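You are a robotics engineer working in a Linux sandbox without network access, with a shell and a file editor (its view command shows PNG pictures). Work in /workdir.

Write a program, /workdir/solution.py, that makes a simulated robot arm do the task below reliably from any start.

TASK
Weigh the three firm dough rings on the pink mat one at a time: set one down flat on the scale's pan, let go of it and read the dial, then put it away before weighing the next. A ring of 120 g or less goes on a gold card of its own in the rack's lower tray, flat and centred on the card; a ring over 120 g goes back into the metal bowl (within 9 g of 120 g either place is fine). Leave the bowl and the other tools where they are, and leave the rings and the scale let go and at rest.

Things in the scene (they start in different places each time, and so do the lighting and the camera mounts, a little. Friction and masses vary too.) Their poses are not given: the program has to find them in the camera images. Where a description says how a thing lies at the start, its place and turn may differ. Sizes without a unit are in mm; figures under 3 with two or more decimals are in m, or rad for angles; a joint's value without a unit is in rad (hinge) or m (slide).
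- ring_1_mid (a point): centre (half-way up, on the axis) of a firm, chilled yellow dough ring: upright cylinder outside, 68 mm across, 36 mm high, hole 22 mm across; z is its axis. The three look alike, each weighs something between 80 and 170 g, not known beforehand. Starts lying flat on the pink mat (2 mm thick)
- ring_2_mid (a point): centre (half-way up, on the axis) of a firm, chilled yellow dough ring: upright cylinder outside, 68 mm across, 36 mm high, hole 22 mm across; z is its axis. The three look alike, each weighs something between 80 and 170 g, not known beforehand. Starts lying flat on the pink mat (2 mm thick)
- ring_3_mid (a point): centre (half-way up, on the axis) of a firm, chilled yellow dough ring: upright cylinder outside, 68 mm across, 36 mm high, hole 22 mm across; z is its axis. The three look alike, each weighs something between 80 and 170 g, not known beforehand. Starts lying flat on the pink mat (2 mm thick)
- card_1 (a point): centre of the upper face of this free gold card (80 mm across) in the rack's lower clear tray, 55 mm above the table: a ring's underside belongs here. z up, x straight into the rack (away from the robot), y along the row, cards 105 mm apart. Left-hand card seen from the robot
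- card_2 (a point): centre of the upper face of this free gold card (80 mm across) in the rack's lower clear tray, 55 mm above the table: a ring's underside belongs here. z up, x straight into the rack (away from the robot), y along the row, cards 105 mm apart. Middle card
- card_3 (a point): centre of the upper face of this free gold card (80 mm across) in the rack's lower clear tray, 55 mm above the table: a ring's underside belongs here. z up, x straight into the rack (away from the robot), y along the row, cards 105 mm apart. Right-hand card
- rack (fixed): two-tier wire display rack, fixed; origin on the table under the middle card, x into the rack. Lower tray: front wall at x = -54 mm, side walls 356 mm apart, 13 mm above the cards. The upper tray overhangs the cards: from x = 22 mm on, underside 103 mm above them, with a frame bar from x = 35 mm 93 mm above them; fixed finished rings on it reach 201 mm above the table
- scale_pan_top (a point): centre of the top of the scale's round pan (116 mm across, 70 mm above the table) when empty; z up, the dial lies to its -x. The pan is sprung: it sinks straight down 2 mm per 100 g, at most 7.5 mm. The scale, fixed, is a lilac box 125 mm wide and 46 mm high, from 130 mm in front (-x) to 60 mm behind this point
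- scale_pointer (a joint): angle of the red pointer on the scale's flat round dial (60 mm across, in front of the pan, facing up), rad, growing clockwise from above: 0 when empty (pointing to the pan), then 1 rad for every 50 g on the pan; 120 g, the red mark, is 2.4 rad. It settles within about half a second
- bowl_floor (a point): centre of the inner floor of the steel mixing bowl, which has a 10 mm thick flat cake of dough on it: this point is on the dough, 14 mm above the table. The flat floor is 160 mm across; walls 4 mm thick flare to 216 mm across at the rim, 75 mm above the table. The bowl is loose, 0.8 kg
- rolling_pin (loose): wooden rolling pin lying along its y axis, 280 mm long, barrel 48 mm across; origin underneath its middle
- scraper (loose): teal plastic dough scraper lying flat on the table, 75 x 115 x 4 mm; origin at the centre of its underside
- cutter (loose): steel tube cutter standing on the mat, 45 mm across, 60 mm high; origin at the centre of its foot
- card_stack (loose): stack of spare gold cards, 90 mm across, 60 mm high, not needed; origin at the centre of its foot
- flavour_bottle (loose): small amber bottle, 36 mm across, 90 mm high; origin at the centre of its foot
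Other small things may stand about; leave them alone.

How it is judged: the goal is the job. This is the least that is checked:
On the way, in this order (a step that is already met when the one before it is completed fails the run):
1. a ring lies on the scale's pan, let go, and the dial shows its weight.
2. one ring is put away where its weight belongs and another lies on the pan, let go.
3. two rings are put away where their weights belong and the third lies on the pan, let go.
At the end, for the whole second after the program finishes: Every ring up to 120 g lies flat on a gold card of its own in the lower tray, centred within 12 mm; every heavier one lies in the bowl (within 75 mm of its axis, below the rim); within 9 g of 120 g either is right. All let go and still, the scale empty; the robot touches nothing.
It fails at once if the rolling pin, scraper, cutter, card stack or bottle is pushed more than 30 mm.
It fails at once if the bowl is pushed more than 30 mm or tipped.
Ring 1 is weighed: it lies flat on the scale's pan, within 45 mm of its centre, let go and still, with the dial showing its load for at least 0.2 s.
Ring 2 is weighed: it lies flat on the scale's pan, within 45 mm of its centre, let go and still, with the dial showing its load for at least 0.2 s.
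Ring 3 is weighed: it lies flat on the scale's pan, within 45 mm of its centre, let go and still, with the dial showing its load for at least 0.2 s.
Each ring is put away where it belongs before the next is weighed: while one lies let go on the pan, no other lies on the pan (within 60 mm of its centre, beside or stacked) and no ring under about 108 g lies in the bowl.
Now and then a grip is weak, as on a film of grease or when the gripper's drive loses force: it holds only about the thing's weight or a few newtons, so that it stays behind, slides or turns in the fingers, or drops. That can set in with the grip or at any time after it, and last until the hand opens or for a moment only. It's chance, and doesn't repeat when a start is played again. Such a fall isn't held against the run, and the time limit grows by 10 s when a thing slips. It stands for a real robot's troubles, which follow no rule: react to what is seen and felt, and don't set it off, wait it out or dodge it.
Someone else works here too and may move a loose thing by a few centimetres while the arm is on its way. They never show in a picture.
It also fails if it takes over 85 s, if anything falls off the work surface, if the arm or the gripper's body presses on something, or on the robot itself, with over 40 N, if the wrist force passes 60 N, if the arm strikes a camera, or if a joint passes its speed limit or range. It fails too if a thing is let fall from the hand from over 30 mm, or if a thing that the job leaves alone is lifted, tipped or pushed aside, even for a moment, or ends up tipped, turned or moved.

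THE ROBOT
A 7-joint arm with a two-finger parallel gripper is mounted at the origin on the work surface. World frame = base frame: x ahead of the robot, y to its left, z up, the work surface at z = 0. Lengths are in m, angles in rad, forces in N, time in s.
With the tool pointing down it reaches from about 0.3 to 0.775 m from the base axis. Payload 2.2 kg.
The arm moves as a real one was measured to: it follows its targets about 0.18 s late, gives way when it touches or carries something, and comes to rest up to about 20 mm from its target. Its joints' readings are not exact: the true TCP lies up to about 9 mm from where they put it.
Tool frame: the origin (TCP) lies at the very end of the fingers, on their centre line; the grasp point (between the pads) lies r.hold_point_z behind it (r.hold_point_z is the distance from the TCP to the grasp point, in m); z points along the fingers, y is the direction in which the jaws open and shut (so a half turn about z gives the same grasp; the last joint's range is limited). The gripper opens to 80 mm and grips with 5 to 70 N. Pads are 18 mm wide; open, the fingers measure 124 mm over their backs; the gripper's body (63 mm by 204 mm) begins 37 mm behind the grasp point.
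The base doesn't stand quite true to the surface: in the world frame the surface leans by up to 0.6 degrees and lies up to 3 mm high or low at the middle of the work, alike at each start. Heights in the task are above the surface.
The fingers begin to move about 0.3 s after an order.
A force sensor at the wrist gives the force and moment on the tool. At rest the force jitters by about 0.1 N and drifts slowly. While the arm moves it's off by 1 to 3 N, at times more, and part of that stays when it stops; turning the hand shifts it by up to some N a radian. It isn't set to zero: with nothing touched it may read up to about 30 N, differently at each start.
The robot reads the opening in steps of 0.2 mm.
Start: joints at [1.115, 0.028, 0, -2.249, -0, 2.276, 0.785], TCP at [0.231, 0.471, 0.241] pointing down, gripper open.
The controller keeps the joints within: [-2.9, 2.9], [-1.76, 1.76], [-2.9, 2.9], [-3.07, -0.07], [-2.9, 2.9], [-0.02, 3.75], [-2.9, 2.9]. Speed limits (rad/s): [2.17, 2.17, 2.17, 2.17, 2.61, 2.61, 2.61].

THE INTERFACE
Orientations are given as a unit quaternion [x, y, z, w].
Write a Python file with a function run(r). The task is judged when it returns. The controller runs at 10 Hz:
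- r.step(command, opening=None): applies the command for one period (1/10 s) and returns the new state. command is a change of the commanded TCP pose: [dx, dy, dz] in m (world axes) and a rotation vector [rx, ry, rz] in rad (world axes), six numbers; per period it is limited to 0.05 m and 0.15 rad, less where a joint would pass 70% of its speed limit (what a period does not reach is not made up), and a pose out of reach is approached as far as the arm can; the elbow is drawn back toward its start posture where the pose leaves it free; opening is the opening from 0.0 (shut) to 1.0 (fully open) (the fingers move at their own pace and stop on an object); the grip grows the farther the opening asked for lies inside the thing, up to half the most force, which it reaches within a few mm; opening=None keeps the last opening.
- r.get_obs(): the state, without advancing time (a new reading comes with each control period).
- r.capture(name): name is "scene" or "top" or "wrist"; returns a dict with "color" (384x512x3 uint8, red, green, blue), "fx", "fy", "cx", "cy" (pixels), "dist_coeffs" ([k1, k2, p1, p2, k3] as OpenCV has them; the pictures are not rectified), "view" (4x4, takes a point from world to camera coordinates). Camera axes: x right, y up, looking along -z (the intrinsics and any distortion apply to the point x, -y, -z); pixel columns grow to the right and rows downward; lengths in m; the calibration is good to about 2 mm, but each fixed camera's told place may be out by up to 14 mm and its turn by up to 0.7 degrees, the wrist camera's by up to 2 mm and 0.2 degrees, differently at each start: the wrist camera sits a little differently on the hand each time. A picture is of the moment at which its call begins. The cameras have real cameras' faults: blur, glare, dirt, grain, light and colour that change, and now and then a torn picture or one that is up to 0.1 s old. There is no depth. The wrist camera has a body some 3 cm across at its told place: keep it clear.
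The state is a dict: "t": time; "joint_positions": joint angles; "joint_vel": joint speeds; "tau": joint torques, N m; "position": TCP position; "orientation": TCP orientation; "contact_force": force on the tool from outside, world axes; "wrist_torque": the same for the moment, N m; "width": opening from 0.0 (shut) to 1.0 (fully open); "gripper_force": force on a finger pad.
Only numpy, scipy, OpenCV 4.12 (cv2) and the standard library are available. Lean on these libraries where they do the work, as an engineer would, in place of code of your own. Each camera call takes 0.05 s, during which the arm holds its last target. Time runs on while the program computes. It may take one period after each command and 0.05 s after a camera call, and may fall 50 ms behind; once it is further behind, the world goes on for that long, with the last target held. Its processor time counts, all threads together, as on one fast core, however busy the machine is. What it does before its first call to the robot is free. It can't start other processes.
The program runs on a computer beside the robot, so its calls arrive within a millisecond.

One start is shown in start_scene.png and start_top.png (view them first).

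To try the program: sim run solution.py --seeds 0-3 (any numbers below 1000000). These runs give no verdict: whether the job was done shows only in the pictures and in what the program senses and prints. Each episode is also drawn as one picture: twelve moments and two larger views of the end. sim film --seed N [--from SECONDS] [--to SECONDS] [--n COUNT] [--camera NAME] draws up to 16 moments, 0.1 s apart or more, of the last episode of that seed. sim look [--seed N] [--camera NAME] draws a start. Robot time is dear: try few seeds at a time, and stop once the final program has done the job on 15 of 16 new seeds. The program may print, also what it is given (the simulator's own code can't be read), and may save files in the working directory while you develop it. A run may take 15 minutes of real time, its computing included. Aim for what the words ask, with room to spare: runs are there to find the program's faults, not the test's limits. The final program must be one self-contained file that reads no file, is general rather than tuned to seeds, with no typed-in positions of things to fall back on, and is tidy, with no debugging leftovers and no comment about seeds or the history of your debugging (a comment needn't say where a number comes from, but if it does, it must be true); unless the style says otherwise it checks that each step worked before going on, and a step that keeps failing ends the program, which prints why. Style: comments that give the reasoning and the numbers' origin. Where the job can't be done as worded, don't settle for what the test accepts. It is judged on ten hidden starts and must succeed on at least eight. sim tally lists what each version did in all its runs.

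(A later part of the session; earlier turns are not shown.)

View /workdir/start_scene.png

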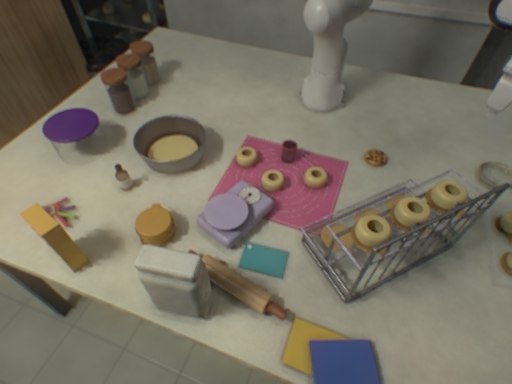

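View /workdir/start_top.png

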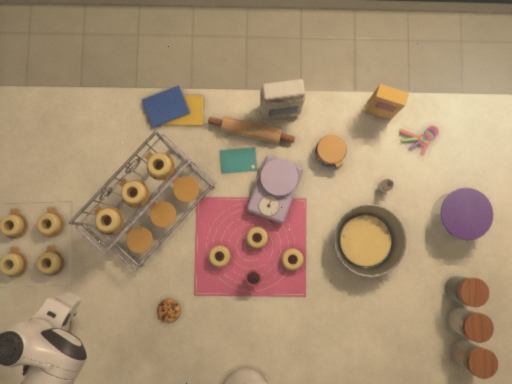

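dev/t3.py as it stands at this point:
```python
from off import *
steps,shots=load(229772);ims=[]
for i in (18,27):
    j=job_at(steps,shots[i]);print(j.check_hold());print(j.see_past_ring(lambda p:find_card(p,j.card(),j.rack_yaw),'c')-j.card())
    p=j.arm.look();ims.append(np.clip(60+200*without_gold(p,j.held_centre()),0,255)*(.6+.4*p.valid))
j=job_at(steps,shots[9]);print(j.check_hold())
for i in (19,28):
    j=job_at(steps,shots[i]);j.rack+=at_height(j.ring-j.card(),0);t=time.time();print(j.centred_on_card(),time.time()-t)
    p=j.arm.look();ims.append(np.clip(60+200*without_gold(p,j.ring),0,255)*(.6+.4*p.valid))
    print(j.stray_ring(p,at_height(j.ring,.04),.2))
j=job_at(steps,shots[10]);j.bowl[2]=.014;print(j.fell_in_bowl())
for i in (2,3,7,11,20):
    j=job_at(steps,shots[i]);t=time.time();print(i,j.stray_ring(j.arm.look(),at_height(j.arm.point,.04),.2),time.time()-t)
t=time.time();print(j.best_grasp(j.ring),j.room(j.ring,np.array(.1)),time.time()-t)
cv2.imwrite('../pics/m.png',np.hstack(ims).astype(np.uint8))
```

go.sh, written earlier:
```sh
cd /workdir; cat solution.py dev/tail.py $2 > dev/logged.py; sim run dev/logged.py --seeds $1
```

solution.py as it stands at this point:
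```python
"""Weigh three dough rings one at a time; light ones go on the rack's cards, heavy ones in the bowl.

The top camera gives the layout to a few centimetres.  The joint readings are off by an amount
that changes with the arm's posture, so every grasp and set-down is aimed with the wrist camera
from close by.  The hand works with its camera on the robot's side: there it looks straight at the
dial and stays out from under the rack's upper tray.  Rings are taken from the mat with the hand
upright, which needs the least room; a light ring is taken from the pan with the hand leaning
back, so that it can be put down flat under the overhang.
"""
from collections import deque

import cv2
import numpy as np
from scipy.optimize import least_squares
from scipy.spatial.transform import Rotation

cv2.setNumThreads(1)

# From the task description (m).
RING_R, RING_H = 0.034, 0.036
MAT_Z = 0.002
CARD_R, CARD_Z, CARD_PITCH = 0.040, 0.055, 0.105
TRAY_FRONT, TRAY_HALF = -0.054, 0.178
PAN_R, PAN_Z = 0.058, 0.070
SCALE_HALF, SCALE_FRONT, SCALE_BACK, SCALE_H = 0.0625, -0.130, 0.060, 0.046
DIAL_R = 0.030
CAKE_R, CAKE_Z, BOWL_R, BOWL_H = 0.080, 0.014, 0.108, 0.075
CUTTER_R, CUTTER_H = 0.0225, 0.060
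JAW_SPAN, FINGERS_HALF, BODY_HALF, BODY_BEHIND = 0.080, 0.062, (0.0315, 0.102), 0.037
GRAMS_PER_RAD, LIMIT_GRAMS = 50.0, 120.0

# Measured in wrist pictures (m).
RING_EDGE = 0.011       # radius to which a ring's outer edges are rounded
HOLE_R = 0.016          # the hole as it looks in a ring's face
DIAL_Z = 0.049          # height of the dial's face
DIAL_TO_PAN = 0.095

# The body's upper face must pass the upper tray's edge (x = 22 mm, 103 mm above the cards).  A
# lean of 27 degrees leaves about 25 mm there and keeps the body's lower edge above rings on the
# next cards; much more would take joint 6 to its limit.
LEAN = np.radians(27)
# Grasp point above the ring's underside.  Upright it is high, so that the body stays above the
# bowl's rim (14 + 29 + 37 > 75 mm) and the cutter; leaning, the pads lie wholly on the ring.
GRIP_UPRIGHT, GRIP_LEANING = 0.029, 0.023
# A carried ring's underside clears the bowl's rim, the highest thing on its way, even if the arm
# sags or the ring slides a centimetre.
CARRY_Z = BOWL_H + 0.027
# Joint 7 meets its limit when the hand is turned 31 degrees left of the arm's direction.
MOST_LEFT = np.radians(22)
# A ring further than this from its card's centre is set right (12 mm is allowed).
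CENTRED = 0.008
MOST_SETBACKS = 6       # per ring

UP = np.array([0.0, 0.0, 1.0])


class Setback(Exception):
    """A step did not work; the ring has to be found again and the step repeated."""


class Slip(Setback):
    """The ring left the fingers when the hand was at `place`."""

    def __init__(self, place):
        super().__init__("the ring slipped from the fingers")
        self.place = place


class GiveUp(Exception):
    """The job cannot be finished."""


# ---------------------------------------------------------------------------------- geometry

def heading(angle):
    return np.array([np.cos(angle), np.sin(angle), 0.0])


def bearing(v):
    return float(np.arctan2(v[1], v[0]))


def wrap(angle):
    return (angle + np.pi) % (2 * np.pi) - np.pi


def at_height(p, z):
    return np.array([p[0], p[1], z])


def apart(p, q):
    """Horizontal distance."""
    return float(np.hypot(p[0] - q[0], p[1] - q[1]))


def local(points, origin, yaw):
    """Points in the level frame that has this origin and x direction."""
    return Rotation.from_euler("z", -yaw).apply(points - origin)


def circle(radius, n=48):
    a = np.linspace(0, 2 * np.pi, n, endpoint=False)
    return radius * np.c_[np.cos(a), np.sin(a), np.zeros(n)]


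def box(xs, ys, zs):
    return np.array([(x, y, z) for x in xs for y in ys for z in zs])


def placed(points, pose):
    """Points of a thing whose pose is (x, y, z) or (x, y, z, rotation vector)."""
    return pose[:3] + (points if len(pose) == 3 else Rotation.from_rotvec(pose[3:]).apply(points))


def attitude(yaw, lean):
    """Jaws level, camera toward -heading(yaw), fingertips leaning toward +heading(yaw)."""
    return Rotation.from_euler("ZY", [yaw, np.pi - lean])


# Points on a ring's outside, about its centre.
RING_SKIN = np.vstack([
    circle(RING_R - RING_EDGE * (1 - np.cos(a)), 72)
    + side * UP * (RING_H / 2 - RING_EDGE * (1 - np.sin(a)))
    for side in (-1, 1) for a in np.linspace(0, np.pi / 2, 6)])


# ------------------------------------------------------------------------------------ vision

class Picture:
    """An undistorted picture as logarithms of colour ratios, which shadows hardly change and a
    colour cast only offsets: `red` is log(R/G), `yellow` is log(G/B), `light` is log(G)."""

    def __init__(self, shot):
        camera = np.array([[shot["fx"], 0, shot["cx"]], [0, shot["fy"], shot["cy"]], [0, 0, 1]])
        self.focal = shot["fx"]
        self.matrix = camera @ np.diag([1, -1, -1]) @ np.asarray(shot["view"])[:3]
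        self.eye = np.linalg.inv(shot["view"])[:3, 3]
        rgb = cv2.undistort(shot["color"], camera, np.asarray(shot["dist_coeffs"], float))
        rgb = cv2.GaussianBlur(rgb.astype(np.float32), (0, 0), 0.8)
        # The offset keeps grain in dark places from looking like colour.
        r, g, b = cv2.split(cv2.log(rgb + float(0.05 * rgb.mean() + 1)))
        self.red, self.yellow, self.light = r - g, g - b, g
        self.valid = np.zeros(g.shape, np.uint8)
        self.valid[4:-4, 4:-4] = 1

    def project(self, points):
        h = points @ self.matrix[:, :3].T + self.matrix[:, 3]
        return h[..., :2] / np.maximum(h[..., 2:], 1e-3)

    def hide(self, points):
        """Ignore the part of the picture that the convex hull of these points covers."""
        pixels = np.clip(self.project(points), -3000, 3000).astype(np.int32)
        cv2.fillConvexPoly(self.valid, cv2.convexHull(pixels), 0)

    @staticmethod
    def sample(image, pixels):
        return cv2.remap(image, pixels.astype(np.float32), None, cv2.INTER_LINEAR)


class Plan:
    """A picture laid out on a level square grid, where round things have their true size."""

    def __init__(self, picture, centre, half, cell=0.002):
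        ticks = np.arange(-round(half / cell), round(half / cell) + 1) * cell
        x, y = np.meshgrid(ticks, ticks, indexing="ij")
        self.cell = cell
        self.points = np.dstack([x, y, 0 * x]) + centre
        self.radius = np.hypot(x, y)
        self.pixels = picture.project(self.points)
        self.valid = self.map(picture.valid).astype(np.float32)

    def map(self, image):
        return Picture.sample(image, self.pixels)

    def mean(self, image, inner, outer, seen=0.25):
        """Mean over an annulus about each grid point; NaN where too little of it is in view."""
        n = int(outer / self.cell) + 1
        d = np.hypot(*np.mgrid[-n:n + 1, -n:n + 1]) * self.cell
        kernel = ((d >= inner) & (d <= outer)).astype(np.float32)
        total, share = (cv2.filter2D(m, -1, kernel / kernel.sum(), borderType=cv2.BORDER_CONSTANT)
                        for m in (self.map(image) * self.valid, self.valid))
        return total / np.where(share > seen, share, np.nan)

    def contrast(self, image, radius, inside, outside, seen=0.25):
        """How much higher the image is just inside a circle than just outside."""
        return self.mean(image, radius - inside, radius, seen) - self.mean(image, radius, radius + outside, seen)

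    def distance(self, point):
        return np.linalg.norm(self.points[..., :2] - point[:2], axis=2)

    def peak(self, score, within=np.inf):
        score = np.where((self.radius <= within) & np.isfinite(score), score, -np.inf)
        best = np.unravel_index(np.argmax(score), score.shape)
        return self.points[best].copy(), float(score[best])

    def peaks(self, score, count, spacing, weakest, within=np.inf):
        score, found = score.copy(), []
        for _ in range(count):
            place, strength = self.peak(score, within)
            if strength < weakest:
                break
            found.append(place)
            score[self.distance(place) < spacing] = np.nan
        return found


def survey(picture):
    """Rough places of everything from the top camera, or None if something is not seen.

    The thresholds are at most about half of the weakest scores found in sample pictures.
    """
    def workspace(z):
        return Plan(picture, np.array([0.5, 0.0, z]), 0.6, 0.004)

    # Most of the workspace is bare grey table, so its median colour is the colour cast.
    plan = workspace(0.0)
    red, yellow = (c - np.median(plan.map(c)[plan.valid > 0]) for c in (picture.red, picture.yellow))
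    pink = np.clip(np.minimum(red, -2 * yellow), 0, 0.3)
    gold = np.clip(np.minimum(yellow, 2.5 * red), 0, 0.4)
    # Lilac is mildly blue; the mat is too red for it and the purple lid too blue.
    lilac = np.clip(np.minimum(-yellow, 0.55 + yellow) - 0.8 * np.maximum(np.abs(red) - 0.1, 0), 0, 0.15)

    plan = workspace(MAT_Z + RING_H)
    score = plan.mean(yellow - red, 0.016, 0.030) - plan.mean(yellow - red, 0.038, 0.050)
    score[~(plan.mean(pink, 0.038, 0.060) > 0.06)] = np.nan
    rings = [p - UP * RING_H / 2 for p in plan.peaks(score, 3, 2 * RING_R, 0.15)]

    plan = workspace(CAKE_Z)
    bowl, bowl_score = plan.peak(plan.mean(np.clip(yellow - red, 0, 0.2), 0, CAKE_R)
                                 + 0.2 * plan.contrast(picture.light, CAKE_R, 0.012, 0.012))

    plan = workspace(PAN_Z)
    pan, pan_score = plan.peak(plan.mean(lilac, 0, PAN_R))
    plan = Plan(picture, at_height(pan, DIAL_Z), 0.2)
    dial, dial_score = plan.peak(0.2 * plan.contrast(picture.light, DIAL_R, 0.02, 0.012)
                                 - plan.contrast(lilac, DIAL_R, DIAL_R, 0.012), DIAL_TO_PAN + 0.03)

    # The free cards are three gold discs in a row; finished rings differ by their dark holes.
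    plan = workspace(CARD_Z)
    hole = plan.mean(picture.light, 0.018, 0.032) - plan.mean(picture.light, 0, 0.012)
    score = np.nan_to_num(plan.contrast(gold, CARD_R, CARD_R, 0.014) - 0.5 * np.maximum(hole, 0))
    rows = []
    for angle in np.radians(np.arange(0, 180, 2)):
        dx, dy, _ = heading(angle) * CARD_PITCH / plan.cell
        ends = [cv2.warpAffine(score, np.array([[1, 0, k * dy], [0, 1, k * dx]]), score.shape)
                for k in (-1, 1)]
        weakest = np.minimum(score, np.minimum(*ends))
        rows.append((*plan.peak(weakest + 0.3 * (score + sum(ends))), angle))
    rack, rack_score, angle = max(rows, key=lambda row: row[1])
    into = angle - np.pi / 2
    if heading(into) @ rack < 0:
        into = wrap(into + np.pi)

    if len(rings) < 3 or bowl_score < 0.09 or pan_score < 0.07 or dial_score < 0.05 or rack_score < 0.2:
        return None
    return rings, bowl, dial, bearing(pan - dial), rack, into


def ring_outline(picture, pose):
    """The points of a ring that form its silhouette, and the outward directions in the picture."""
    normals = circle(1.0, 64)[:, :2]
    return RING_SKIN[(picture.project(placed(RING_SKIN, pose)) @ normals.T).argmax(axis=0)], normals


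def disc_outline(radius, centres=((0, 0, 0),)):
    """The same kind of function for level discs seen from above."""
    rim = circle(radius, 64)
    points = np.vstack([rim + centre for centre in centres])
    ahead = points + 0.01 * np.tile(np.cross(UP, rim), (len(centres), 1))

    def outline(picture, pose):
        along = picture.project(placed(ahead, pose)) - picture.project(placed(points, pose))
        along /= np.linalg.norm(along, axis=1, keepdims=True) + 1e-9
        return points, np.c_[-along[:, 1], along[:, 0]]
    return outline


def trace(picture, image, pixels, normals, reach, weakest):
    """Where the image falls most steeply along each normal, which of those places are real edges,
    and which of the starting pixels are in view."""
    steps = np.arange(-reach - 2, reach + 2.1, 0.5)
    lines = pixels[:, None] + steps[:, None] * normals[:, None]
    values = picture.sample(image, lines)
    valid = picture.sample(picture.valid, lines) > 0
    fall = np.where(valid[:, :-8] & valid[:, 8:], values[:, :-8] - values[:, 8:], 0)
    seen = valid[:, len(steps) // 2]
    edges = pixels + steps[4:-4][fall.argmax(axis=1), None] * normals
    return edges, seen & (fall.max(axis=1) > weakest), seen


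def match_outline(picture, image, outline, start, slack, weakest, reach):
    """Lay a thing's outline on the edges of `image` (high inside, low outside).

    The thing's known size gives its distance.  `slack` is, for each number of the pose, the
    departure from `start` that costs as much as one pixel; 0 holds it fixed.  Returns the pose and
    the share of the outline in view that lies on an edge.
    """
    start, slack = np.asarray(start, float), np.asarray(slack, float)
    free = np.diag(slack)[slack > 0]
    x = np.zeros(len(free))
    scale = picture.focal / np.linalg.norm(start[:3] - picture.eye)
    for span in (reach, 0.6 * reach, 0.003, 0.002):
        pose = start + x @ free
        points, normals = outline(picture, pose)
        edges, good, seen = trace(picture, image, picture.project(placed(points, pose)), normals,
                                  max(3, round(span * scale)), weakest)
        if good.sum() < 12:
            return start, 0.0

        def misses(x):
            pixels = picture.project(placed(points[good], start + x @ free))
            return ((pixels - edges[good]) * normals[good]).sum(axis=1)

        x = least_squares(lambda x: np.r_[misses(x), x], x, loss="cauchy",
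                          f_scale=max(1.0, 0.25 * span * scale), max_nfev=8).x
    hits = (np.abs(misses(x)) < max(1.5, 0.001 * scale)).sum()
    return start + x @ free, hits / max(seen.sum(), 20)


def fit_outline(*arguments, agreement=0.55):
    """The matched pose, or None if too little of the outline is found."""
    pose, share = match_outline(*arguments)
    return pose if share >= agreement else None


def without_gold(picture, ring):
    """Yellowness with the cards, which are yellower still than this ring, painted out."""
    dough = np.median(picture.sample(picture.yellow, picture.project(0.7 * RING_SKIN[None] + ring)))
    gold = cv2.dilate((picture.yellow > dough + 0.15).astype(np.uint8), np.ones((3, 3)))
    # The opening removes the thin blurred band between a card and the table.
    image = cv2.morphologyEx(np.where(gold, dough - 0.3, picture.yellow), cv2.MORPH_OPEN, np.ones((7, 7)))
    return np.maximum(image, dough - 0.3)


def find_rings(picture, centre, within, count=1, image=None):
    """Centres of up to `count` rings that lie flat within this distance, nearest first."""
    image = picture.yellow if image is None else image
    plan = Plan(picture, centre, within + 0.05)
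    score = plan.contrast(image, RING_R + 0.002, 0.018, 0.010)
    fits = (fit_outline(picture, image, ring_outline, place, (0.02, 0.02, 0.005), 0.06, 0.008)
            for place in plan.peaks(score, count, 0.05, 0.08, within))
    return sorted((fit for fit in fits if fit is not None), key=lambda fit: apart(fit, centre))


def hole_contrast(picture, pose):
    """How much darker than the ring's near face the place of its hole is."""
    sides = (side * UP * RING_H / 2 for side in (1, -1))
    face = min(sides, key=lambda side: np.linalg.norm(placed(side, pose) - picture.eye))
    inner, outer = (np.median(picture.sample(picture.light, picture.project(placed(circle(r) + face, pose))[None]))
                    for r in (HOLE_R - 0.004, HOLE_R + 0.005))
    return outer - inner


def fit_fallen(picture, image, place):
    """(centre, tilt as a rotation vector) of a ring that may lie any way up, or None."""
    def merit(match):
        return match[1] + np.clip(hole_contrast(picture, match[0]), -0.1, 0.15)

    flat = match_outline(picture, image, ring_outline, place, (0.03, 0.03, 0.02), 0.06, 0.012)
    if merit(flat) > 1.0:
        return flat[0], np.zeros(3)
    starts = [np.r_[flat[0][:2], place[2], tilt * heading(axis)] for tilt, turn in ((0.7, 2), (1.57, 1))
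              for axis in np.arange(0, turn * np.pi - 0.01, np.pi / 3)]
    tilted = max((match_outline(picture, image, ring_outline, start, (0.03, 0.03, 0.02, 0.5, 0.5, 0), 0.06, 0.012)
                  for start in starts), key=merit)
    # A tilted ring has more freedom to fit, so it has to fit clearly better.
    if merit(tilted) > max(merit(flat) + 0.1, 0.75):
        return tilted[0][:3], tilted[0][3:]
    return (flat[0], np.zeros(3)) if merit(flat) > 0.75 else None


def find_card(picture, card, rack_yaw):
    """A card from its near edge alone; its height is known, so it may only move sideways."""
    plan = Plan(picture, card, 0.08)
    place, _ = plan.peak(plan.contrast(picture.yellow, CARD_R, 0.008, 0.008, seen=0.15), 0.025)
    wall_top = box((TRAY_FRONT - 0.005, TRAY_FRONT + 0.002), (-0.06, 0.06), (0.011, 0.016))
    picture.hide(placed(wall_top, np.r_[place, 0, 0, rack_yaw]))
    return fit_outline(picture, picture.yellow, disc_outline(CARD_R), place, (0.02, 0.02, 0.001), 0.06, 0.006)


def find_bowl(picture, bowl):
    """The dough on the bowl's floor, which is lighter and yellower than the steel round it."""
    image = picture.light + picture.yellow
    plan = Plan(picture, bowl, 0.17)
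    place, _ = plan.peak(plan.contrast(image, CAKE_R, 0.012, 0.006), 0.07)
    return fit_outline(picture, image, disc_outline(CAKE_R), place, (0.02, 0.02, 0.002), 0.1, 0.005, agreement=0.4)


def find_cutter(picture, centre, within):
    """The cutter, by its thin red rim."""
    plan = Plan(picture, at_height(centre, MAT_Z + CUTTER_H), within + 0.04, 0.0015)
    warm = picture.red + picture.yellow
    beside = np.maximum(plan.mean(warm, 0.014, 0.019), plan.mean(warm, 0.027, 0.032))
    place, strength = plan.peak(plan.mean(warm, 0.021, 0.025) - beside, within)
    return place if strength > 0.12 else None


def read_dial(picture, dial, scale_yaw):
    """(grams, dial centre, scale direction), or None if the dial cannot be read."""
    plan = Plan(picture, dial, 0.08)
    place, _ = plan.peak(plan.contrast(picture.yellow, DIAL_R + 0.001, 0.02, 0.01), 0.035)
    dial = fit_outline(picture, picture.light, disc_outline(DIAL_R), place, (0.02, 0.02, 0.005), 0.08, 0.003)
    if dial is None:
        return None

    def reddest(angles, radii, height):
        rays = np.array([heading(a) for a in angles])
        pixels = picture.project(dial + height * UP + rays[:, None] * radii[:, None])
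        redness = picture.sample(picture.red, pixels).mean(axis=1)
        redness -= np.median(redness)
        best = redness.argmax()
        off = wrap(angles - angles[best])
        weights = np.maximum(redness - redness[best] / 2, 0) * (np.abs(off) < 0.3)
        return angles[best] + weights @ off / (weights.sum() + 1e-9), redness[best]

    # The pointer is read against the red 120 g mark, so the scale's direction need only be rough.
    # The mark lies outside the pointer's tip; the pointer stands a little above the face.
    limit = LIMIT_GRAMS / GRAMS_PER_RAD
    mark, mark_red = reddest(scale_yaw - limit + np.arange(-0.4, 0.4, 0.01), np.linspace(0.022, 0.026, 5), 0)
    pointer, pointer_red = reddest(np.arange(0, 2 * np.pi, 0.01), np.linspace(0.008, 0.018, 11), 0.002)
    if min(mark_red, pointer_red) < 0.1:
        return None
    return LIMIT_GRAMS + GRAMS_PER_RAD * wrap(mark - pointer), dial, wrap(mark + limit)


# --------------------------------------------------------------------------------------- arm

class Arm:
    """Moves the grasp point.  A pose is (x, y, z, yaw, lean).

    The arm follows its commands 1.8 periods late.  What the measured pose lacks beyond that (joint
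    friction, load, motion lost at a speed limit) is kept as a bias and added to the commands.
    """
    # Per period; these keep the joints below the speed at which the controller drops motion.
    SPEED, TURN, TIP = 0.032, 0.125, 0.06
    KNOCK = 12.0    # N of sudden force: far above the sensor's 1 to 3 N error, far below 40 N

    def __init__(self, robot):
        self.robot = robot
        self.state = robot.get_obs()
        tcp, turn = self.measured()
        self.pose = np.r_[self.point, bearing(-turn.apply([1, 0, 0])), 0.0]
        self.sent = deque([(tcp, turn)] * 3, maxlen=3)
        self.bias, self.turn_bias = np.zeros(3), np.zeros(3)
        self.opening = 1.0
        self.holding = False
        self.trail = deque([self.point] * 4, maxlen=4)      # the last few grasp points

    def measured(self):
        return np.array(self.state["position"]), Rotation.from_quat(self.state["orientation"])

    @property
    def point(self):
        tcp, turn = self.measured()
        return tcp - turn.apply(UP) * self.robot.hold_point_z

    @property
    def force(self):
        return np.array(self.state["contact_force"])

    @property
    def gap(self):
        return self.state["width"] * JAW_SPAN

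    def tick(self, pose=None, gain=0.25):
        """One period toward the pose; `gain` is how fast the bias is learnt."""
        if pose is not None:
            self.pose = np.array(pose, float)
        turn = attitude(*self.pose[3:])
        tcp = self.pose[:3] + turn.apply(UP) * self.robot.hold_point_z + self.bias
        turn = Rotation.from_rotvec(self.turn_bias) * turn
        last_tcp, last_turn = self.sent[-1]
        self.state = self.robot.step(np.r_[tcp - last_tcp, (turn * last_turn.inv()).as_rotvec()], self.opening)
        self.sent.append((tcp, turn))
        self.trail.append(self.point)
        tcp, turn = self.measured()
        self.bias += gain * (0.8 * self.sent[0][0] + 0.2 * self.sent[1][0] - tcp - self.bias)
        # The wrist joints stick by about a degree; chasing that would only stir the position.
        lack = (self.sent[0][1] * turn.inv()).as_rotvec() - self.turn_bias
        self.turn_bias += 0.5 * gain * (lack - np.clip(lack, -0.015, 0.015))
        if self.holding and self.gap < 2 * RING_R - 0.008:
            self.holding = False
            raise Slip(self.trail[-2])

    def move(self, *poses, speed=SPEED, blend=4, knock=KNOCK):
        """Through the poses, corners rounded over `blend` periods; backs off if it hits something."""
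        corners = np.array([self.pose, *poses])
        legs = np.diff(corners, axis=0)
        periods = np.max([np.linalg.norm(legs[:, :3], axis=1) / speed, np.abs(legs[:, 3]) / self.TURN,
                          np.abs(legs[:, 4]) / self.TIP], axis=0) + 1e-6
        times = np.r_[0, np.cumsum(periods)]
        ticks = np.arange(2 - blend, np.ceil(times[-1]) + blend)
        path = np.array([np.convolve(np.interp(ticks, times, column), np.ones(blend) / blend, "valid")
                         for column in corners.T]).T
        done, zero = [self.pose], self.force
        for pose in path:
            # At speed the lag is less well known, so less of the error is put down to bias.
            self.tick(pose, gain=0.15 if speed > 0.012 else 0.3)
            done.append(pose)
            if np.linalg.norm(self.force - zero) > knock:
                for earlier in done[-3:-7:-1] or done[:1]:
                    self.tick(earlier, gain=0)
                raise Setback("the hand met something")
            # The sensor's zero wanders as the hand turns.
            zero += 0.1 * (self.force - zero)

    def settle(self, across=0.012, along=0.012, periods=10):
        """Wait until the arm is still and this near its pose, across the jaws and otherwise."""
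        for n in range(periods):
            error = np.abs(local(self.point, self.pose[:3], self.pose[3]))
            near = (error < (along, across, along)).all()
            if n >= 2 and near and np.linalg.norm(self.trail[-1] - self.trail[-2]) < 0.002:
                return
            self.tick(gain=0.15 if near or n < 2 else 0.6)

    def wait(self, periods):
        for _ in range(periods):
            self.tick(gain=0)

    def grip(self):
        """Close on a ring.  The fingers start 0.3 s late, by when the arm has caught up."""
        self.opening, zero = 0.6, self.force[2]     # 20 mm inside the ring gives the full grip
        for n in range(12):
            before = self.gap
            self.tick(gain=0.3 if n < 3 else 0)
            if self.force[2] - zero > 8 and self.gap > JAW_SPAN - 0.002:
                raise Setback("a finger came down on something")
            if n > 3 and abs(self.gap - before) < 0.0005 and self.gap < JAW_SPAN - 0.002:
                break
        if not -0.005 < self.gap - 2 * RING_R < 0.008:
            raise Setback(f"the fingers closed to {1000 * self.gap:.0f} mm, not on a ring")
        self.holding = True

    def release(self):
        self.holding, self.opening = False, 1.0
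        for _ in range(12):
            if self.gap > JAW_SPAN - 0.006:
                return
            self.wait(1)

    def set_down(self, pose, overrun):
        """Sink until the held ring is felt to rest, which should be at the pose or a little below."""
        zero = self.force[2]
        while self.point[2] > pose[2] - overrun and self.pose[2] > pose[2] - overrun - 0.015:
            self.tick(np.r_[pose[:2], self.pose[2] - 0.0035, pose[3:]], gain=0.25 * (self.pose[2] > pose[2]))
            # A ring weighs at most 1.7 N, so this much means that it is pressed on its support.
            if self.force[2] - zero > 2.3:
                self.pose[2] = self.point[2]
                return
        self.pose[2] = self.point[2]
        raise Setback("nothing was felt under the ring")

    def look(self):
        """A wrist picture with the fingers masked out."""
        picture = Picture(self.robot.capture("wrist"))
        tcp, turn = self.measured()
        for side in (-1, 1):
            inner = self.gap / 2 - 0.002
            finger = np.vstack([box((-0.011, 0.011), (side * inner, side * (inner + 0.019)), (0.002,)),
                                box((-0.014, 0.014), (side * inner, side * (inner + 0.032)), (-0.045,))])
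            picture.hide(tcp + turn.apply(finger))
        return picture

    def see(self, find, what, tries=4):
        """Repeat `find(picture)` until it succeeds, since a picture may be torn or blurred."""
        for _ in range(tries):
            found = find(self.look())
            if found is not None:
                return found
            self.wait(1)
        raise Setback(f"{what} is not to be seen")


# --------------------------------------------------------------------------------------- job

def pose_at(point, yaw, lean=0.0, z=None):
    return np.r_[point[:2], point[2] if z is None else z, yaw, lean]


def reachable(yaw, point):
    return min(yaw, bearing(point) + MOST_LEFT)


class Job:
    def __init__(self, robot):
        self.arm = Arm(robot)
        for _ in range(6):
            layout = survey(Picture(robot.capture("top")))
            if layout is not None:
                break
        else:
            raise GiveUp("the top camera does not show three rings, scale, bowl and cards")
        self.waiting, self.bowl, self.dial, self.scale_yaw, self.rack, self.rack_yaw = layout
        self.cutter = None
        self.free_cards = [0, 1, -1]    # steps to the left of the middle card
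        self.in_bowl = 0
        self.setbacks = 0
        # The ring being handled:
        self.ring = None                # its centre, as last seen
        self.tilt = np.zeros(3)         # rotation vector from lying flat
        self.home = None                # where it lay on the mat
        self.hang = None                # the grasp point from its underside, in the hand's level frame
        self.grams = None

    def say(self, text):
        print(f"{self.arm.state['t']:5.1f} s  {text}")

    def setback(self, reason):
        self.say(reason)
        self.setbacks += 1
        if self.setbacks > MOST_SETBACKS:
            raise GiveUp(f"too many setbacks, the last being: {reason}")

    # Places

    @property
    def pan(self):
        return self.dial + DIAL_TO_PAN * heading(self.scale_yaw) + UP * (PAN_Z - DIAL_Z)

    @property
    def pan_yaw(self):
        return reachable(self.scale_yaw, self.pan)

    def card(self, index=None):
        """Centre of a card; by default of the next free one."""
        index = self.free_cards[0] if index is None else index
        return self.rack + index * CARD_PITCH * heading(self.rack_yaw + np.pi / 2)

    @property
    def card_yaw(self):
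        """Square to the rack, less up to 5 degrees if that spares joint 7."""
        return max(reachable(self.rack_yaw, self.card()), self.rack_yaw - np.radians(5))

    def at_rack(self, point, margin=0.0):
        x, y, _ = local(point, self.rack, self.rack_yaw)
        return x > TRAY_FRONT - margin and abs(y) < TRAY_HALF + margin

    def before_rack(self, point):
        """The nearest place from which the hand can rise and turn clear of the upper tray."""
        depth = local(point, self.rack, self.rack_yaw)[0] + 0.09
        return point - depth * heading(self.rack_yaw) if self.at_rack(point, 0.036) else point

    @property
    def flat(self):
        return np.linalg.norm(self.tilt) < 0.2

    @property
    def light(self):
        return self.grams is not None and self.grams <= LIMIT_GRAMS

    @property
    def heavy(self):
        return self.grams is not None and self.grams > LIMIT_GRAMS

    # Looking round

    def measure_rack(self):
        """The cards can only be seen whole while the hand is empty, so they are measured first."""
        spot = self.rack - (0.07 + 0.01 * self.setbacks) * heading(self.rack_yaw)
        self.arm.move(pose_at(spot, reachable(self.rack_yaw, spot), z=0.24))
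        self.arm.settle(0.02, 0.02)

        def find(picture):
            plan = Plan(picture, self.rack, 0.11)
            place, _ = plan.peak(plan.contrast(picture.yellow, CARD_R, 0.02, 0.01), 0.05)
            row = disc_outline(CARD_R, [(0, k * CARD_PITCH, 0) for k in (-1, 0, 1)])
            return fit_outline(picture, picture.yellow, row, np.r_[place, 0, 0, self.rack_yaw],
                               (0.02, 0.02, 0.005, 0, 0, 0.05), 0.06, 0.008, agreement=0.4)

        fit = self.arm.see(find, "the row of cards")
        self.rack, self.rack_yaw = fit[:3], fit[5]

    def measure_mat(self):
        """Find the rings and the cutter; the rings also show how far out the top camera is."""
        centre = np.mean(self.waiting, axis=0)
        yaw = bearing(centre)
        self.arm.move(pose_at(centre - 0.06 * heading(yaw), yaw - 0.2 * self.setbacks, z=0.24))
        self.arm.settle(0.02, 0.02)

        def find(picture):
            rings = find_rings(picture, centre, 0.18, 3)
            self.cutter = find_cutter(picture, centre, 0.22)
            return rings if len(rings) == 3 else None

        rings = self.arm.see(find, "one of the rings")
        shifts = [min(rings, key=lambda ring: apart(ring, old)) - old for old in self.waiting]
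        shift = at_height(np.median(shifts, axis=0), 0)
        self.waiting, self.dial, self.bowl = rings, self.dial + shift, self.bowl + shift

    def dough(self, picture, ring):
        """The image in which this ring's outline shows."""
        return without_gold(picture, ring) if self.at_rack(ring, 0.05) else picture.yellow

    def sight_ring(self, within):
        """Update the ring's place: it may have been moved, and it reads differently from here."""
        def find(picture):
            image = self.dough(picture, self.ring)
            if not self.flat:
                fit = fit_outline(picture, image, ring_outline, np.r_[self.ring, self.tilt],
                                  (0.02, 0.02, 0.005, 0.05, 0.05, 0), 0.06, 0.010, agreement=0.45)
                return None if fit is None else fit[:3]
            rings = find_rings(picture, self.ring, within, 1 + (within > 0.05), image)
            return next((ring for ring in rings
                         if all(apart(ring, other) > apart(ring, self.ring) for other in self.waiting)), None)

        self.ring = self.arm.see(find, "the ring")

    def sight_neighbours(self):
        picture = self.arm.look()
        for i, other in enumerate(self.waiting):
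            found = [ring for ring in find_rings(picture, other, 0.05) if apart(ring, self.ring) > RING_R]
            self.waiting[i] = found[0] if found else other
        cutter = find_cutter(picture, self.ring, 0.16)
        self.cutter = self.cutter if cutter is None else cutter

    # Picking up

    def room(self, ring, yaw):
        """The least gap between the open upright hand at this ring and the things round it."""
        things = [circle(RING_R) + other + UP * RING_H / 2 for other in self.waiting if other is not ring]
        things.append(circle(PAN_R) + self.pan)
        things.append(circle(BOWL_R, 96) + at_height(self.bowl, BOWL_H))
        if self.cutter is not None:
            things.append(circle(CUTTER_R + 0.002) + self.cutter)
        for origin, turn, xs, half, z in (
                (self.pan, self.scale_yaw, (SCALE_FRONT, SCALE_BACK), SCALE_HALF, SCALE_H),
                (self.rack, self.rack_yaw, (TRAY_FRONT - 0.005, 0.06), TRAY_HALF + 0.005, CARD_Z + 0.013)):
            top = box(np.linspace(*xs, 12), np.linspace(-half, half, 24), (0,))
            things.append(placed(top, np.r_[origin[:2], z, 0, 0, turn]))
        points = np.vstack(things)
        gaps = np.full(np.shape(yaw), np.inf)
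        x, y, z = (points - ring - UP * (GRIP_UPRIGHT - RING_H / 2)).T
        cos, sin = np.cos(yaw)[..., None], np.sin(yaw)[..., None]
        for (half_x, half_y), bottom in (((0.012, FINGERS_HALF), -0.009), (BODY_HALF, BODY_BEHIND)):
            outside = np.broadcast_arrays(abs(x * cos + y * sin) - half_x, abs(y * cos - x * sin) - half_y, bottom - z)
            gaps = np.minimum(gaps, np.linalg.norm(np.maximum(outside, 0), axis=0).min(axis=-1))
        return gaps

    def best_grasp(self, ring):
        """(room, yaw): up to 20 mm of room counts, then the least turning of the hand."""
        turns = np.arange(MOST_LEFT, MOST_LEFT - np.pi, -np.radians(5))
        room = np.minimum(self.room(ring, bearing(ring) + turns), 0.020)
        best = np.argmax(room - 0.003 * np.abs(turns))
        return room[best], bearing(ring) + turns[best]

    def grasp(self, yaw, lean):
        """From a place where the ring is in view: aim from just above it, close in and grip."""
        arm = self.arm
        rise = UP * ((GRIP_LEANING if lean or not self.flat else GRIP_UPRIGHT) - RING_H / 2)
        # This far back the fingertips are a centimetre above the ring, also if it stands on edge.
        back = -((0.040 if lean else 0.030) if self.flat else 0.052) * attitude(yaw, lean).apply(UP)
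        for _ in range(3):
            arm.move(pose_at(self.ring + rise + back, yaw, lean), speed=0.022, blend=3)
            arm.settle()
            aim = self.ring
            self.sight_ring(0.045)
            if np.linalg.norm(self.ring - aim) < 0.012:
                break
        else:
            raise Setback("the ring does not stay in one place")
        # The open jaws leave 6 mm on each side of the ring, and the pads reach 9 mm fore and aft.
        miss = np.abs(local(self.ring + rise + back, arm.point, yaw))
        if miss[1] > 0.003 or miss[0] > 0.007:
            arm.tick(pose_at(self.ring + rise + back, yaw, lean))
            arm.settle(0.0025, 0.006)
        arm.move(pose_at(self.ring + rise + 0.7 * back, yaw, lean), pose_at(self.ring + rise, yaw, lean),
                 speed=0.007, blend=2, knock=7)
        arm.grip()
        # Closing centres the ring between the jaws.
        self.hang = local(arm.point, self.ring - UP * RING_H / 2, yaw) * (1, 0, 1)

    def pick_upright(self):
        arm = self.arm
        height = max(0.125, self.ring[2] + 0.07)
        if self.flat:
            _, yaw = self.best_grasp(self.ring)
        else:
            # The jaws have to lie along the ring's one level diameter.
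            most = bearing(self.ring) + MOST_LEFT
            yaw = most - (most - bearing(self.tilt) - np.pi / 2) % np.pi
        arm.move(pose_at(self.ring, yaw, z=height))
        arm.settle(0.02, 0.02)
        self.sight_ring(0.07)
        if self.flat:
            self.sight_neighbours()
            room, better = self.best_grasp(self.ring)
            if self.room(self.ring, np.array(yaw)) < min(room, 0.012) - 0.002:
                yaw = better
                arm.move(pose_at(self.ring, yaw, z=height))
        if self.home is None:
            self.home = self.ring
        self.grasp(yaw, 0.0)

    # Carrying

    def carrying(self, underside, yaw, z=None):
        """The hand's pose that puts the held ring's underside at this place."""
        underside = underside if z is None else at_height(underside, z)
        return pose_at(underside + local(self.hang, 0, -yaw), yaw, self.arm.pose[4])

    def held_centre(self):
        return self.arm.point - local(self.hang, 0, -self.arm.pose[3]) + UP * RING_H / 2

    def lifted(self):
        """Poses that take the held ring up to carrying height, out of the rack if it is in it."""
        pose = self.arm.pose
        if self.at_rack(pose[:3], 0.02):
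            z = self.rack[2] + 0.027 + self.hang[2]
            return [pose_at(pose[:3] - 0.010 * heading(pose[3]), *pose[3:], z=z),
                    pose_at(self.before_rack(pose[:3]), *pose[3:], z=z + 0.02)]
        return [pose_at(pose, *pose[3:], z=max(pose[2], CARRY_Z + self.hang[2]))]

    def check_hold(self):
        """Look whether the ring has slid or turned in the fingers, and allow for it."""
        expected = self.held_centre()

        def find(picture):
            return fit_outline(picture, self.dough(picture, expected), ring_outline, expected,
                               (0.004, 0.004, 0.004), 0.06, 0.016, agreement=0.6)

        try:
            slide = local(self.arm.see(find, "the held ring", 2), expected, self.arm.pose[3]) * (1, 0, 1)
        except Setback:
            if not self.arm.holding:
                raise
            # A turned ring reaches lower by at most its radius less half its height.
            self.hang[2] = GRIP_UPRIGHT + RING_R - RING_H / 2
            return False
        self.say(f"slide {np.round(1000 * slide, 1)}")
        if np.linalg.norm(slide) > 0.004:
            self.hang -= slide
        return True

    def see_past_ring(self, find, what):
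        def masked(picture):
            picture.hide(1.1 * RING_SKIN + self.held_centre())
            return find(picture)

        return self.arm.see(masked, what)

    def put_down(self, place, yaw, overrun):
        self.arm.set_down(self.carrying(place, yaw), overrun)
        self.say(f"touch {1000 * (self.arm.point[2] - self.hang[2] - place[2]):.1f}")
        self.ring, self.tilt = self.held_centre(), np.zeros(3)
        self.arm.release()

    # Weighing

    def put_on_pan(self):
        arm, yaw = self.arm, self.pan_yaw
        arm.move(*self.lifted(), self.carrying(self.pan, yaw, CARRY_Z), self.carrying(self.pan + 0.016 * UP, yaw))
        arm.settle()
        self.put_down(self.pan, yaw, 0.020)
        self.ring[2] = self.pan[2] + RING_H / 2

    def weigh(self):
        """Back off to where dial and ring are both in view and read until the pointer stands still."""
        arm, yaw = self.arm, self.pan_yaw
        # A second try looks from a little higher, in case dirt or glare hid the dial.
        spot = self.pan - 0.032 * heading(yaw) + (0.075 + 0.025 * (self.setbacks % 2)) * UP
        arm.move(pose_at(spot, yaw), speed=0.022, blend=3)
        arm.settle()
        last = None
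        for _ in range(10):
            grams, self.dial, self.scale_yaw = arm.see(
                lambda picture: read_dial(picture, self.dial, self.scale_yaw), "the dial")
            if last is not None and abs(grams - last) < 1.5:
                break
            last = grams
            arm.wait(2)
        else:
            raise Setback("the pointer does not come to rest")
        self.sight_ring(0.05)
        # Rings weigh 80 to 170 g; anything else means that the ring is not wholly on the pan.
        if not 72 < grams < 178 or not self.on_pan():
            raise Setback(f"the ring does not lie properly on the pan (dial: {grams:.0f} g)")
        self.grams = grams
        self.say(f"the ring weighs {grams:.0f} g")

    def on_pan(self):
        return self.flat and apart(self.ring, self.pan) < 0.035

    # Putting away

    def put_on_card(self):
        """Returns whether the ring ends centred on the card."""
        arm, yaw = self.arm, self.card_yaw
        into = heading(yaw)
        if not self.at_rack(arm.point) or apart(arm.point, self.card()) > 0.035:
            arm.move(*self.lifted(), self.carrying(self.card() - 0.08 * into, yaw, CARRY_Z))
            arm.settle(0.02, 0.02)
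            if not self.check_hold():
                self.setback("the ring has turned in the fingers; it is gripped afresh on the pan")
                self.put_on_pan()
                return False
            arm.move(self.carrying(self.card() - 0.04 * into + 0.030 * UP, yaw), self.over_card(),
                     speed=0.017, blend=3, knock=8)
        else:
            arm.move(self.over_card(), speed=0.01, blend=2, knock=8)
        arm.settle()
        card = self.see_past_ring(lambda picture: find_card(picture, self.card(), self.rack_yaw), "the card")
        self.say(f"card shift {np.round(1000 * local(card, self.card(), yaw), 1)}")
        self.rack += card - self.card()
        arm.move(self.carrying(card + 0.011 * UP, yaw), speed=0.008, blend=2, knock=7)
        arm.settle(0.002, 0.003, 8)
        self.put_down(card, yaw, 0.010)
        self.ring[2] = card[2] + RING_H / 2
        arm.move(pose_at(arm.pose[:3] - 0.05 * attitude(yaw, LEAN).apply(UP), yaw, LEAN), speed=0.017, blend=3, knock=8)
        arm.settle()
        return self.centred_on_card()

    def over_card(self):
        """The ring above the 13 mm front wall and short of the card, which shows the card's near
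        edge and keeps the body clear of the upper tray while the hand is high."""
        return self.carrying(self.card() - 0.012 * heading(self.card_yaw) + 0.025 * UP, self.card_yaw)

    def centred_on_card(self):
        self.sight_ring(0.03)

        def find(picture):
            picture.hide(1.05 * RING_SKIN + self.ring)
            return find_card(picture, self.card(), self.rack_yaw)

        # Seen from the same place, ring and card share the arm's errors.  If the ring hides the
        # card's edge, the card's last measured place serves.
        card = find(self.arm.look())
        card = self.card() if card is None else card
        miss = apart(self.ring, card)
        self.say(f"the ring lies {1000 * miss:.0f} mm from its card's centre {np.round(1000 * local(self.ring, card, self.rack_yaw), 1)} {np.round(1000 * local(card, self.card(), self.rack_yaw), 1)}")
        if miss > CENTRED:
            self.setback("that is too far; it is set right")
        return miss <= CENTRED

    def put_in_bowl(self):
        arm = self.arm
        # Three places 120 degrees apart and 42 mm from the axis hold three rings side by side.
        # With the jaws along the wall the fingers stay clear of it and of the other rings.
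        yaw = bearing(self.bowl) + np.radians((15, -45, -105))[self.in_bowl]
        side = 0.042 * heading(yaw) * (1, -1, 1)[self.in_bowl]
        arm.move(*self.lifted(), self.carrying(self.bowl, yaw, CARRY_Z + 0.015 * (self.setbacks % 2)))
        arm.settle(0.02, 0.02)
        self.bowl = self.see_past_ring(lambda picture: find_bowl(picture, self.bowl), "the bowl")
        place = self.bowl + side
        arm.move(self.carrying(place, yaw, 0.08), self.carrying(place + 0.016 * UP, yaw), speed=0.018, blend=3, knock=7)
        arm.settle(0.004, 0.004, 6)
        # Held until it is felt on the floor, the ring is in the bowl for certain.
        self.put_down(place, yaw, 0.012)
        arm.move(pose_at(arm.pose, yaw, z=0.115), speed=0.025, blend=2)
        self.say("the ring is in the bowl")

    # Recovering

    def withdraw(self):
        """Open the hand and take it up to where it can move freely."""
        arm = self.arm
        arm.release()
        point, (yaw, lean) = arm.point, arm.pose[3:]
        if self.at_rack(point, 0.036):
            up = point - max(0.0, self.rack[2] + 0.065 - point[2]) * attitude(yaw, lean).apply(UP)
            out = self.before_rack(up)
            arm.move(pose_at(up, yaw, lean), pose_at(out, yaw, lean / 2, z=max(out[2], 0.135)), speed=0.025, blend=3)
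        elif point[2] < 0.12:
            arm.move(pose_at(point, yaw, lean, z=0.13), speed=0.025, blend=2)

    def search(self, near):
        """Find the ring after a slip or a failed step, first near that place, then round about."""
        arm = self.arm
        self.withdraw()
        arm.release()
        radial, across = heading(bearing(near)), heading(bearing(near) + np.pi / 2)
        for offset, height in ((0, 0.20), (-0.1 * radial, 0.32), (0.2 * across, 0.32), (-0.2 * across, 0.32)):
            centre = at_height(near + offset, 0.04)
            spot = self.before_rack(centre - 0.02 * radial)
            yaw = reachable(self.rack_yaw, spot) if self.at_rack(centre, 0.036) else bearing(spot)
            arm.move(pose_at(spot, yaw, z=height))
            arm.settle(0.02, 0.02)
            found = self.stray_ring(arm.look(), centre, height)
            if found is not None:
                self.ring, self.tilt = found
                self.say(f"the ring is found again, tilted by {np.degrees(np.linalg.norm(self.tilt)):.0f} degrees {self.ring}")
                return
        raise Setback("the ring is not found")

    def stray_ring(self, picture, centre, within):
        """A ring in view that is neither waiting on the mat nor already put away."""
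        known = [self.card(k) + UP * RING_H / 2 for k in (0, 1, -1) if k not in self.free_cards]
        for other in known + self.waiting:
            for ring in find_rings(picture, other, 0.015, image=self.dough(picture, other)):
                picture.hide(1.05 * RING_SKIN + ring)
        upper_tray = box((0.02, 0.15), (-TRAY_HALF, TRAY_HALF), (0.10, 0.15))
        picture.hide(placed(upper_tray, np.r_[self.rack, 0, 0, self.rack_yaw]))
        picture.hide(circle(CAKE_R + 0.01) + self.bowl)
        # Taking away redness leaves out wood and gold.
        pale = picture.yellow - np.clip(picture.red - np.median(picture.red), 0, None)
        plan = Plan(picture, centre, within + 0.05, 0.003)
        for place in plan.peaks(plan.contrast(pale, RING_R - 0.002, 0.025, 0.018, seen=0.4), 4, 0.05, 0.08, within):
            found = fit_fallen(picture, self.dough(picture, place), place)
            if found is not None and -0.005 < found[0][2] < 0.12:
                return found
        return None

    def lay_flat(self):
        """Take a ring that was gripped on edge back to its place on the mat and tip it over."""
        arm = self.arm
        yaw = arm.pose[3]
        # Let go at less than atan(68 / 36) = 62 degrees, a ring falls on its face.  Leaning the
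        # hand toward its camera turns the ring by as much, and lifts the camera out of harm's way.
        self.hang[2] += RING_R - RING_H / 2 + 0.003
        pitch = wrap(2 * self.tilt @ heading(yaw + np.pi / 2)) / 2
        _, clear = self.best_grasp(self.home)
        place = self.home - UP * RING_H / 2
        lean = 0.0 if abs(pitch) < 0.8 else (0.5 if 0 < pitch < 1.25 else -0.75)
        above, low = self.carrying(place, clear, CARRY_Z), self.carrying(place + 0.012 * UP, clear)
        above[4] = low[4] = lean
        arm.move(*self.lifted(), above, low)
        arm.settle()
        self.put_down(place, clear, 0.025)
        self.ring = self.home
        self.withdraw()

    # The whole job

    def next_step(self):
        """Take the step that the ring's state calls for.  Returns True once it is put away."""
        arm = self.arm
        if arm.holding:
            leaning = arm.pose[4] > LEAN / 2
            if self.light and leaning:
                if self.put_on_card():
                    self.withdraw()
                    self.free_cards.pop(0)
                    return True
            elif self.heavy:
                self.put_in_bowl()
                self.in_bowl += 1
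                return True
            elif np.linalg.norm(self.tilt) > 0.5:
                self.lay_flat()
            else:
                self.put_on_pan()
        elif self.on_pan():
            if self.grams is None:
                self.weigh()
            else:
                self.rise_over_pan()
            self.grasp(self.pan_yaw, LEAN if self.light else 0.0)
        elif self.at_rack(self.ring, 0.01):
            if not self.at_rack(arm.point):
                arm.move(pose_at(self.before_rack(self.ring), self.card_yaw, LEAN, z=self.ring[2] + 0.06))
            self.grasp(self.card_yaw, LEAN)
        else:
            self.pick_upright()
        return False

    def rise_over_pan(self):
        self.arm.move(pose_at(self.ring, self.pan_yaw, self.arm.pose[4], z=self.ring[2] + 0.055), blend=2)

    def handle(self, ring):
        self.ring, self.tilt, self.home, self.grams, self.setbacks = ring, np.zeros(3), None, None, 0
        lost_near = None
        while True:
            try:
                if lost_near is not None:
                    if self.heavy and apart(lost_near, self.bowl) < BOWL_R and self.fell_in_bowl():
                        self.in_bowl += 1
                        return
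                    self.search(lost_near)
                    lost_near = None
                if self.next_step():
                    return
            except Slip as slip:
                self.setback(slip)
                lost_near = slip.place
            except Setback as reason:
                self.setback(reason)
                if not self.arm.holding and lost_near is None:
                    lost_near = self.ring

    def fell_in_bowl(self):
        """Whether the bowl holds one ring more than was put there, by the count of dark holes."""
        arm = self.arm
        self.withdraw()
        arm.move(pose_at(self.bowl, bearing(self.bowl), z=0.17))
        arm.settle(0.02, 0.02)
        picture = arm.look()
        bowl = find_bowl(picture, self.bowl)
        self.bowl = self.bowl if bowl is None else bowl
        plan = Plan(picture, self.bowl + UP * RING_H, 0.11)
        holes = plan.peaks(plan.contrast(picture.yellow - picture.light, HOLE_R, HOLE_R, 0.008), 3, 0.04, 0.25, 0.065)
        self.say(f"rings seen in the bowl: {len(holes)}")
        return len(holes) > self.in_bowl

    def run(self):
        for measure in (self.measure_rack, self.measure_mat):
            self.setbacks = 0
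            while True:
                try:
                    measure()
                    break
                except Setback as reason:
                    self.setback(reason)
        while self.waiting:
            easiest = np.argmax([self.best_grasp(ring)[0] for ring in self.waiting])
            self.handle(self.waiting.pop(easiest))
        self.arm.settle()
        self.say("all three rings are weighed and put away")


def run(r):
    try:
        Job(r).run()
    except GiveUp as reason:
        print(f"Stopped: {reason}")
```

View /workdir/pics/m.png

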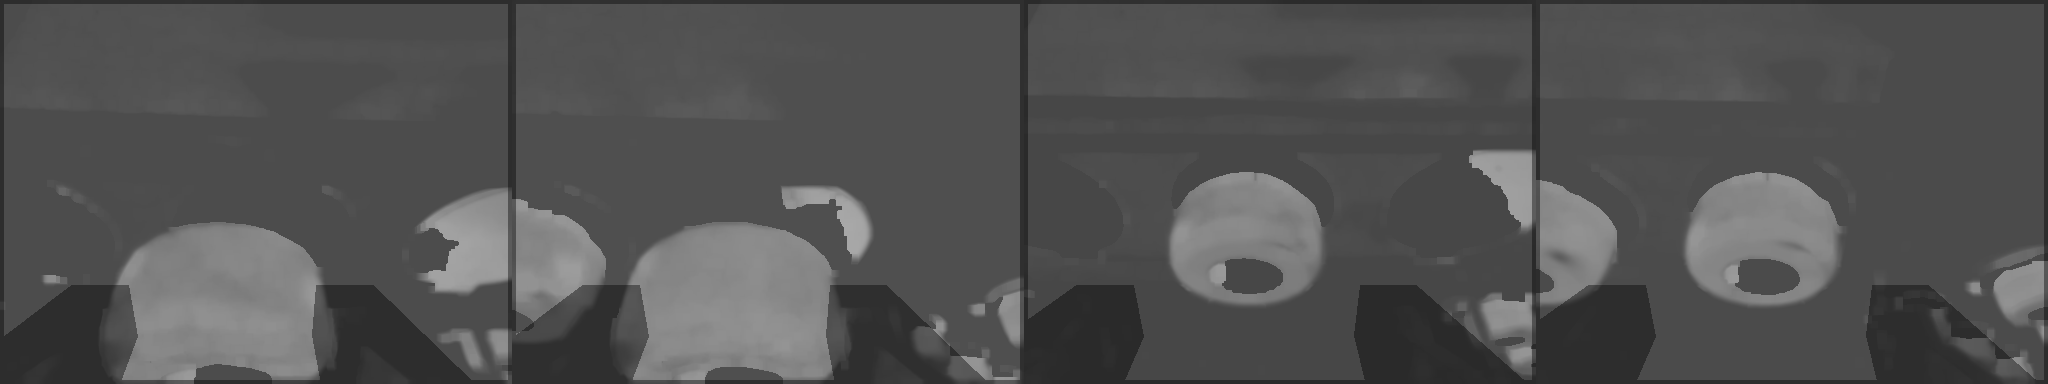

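```bash
cd /workdir; python3 - <<'E'
s=open('solution.py').read()
def rep(a,b):
    global s
    assert s.count(a)==1,(s.count(a),a);s=s.replace(a,b)
rep("dough + 0.15","dough + 0.12")
rep("""        holes = plan.peaks(plan.contrast(picture.yellow - picture.light, HOLE_R, HOLE_R, 0.008), 3, 0.04, 0.25, 0.065)
""","""        yellower, darker = (plan.contrast(image, HOLE_R, HOLE_R, 0.008) for image in (picture.yellow, -picture.light))
        holes = plan.peaks(np.minimum(yellower, darker), 3, 0.04, 0.1, 0.065)
""")
open('solution.py','w').write(s)
E
(cd dev; python3 t3.py | head -14); bash dev/go.sh 1-4
```

```text
 39.9 s  slide [ 0.5 -0.  -2.4]
True
[-0.0048  0.0096 -0.0023]
 61.0 s  slide [-0.1 -0.  -2. ]
True
[-0.0058  0.0103 -0.0001]
False
 43.0 s  the ring lies 4 mm from its card's centre [ 2.9 -2.2 18.4] [ 0.1 -0.4 -2.8]
True 0.03813576698303223
(array([0.6563, 0.2314, 0.038 ]), array([-0.5645, -0.2136,  0.    ]))
 64.2 s  the ring lies 4 mm from its card's centre [ 2.9 -2.7 16.8] [-0.9  0.7  0.2]
True 0.04205584526062012
(array([0.4601, 0.3564, 0.0777]), array([ 0.0509, -0.0524,  0.    ]))
 22.2 s  rings seen in the bowl: 1
seed 1: ran (65.57 s, 0.22 s of it while the program computed)
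  peaks (forces smoothed over 0.04 s; joint_speed as a share of its limit): {'wrist_N': 6.19, 'joint_speed': 0.61}
  printed:
     11.4 s  touch -0.6
     13.4 s  the ring weighs 127 g
     19.5 s  touch -4.7
     20.4 s  the ring is in the bowl
     27.3 s  touch -4.3
     29.2 s  the ring weighs 105 g
     34.9 s  slide [-6.2 -0.   6.2]
     36.1 s  card shift [ 3.4  9.5 -2.1]
     37.5 s  touch 2.2
     39.2 s  the ring lies 10 mm from its card's centre [ 7.6 -6.  18.1] [ 0.1 -0.4 -0.4]
     39.2 s  that is too far; it is set right
     42.9 s  card shift [ 0.1 -0.3 -0. ]
     44.8 s  touch -0.3
     46.5 s  the ring lies 5 mm from its card's centre [ 0.5 -4.5 18.4] [ 0.3 -0.2 -0.6]
     54.2 s  touch -2.7
     56.2 s  the ring weighs 155 g
     62.6 s  touch -4.8
     63.5 s  the ring is in the bowl
     64.3 s  all three rings are weighed and put away
    /workdir/data/r233367.pkl
seed 2: stopped at 63.19 s: the arm or the gripper's body pressed on something with over 40 N (gripper body/arm wrist3 on rack_c32) (63.19 s, 0.66 s of it while the program computed)
  peaks (forces smoothed over 0.04 s; joint_speed as a share of its limit): {'wrist_N': 47.34, 'joint_speed': 0.64}; upsets: ['ring_1 was moved 19 mm at 5.2 s']
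  printed:
      9.0 s  the ring slipped from the fingers
     10.9 s  the ring is found again, tilted by 0 degrees [0.5669 0.0025 0.0179]
     17.4 s  touch -4.7
     19.5 s  the ring weighs 126 g
     25.9 s  touch -3.7
     26.8 s  the ring is in the bowl
     31.9 s  the ring slipped from the fingers
     33.8 s  the ring is found again, tilted by 0 degrees [0.4435 0.0856 0.0215]
     40.7 s  touch -1.6
     42.7 s  the ring weighs 112 g
     48.9 s  slide [-3.3 -0.   3.4]
     50.0 s  card shift [ 2.2  8.9 -0.8]
     51.6 s  touch -3.1
     53.9 s  the ring is not to be seen
     55.6 s  the ring is found again, tilted by 0 degrees [0.6116 0.1961 0.0754]
     58.5 s  the ring is not to be seen
     61.9 s  the ring is found again, tilted by 24 degrees [0.7818 0.1666 0.0989]
    /workdir/data/r233474.pkl
seed 3: ran (56.96 s, 0.21 s of it while the program computed)
  peaks (forces smoothed over 0.04 s; joint_speed as a share of its limit): {'wrist_N': 6.65, 'joint_speed': 0.61}; upsets: ['ring_1 was moved 25 mm at 2.3 s']
  printed:
     11.2 s  touch -0.6
     13.1 s  the ring weighs 157 g
     19.5 s  touch -0.9
     20.4 s  the ring is in the bowl
     27.4 s  touch -3.8
     29.4 s  the ring weighs 147 g
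     36.1 s  touch -4.6
     37.0 s  the ring is in the bowl
     44.9 s  touch -4.9
     46.8 s  the ring weighs 120 g
     54.1 s  touch -4.5
     54.9 s  the ring is in the bowl
     55.7 s  all three rings are weighed and put away
    /workdir/data/r233168.pkl
seed 4: stopped at 85.00 s: out of time (85.0 s, 0.97 s of it while the program computed)
  peaks (forces smoothed over 0.04 s; joint_speed as a share of its limit): {'wrist_N': 7.53, 'joint_speed': 0.62}
  printed:
     11.1 s  touch -3.9
     13.1 s  the ring weighs 123 g
     19.5 s  touch -4.2
     20.5 s  the ring is in the bowl
     28.2 s  touch -4.1
     30.2 s  the ring weighs 98 g
     35.6 s  slide [ 2.5 -0.  -1.2]
     36.7 s  card shift [ 3.5  9.2 -2.1]
     38.1 s  touch 1.8
     39.8 s  the ring lies 8 mm from its card's centre [ 7.  -2.7 17.9] [ 0.2 -0.6 -0.3]
     47.4 s  touch -3.6
     49.4 s  the ring weighs 115 g
     51.3 s  the ring is not to be seen
     52.6 s  the ring is found again, tilted by 0 degrees [ 0.6601 -0.1081  0.0825]
     55.1 s  the ring is not to be seen
     56.5 s  the ring is found again, tilted by 78 degrees [ 0.7936 -0.2654  0.0355]
     62.6 s  the fingers closed to 48 mm, not on a ring
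     65.0 s  the ring is found again, tilted by 41 degrees [ 0.6572 -0.1014  0.0726]
     73.6 s  touch -21.9
     80.3 s  touch -1.7
     83.0 s  the ring is not to be seen
     84.3 s  the ring is found again, tilted by 0 degrees [ 0.706  -0.2116  0.1013]
    /workdir/data/r233527.pkl
seed 1 drawn, picture: /workdir/pics/film_7_1.png
seed 2 drawn, picture: /workdir/pics/film_7_2.png
seed 3 drawn, picture: /workdir/pics/film_7_3.png
seed 4 drawn, picture: /workdir/pics/film_7_4.png
4 run
```

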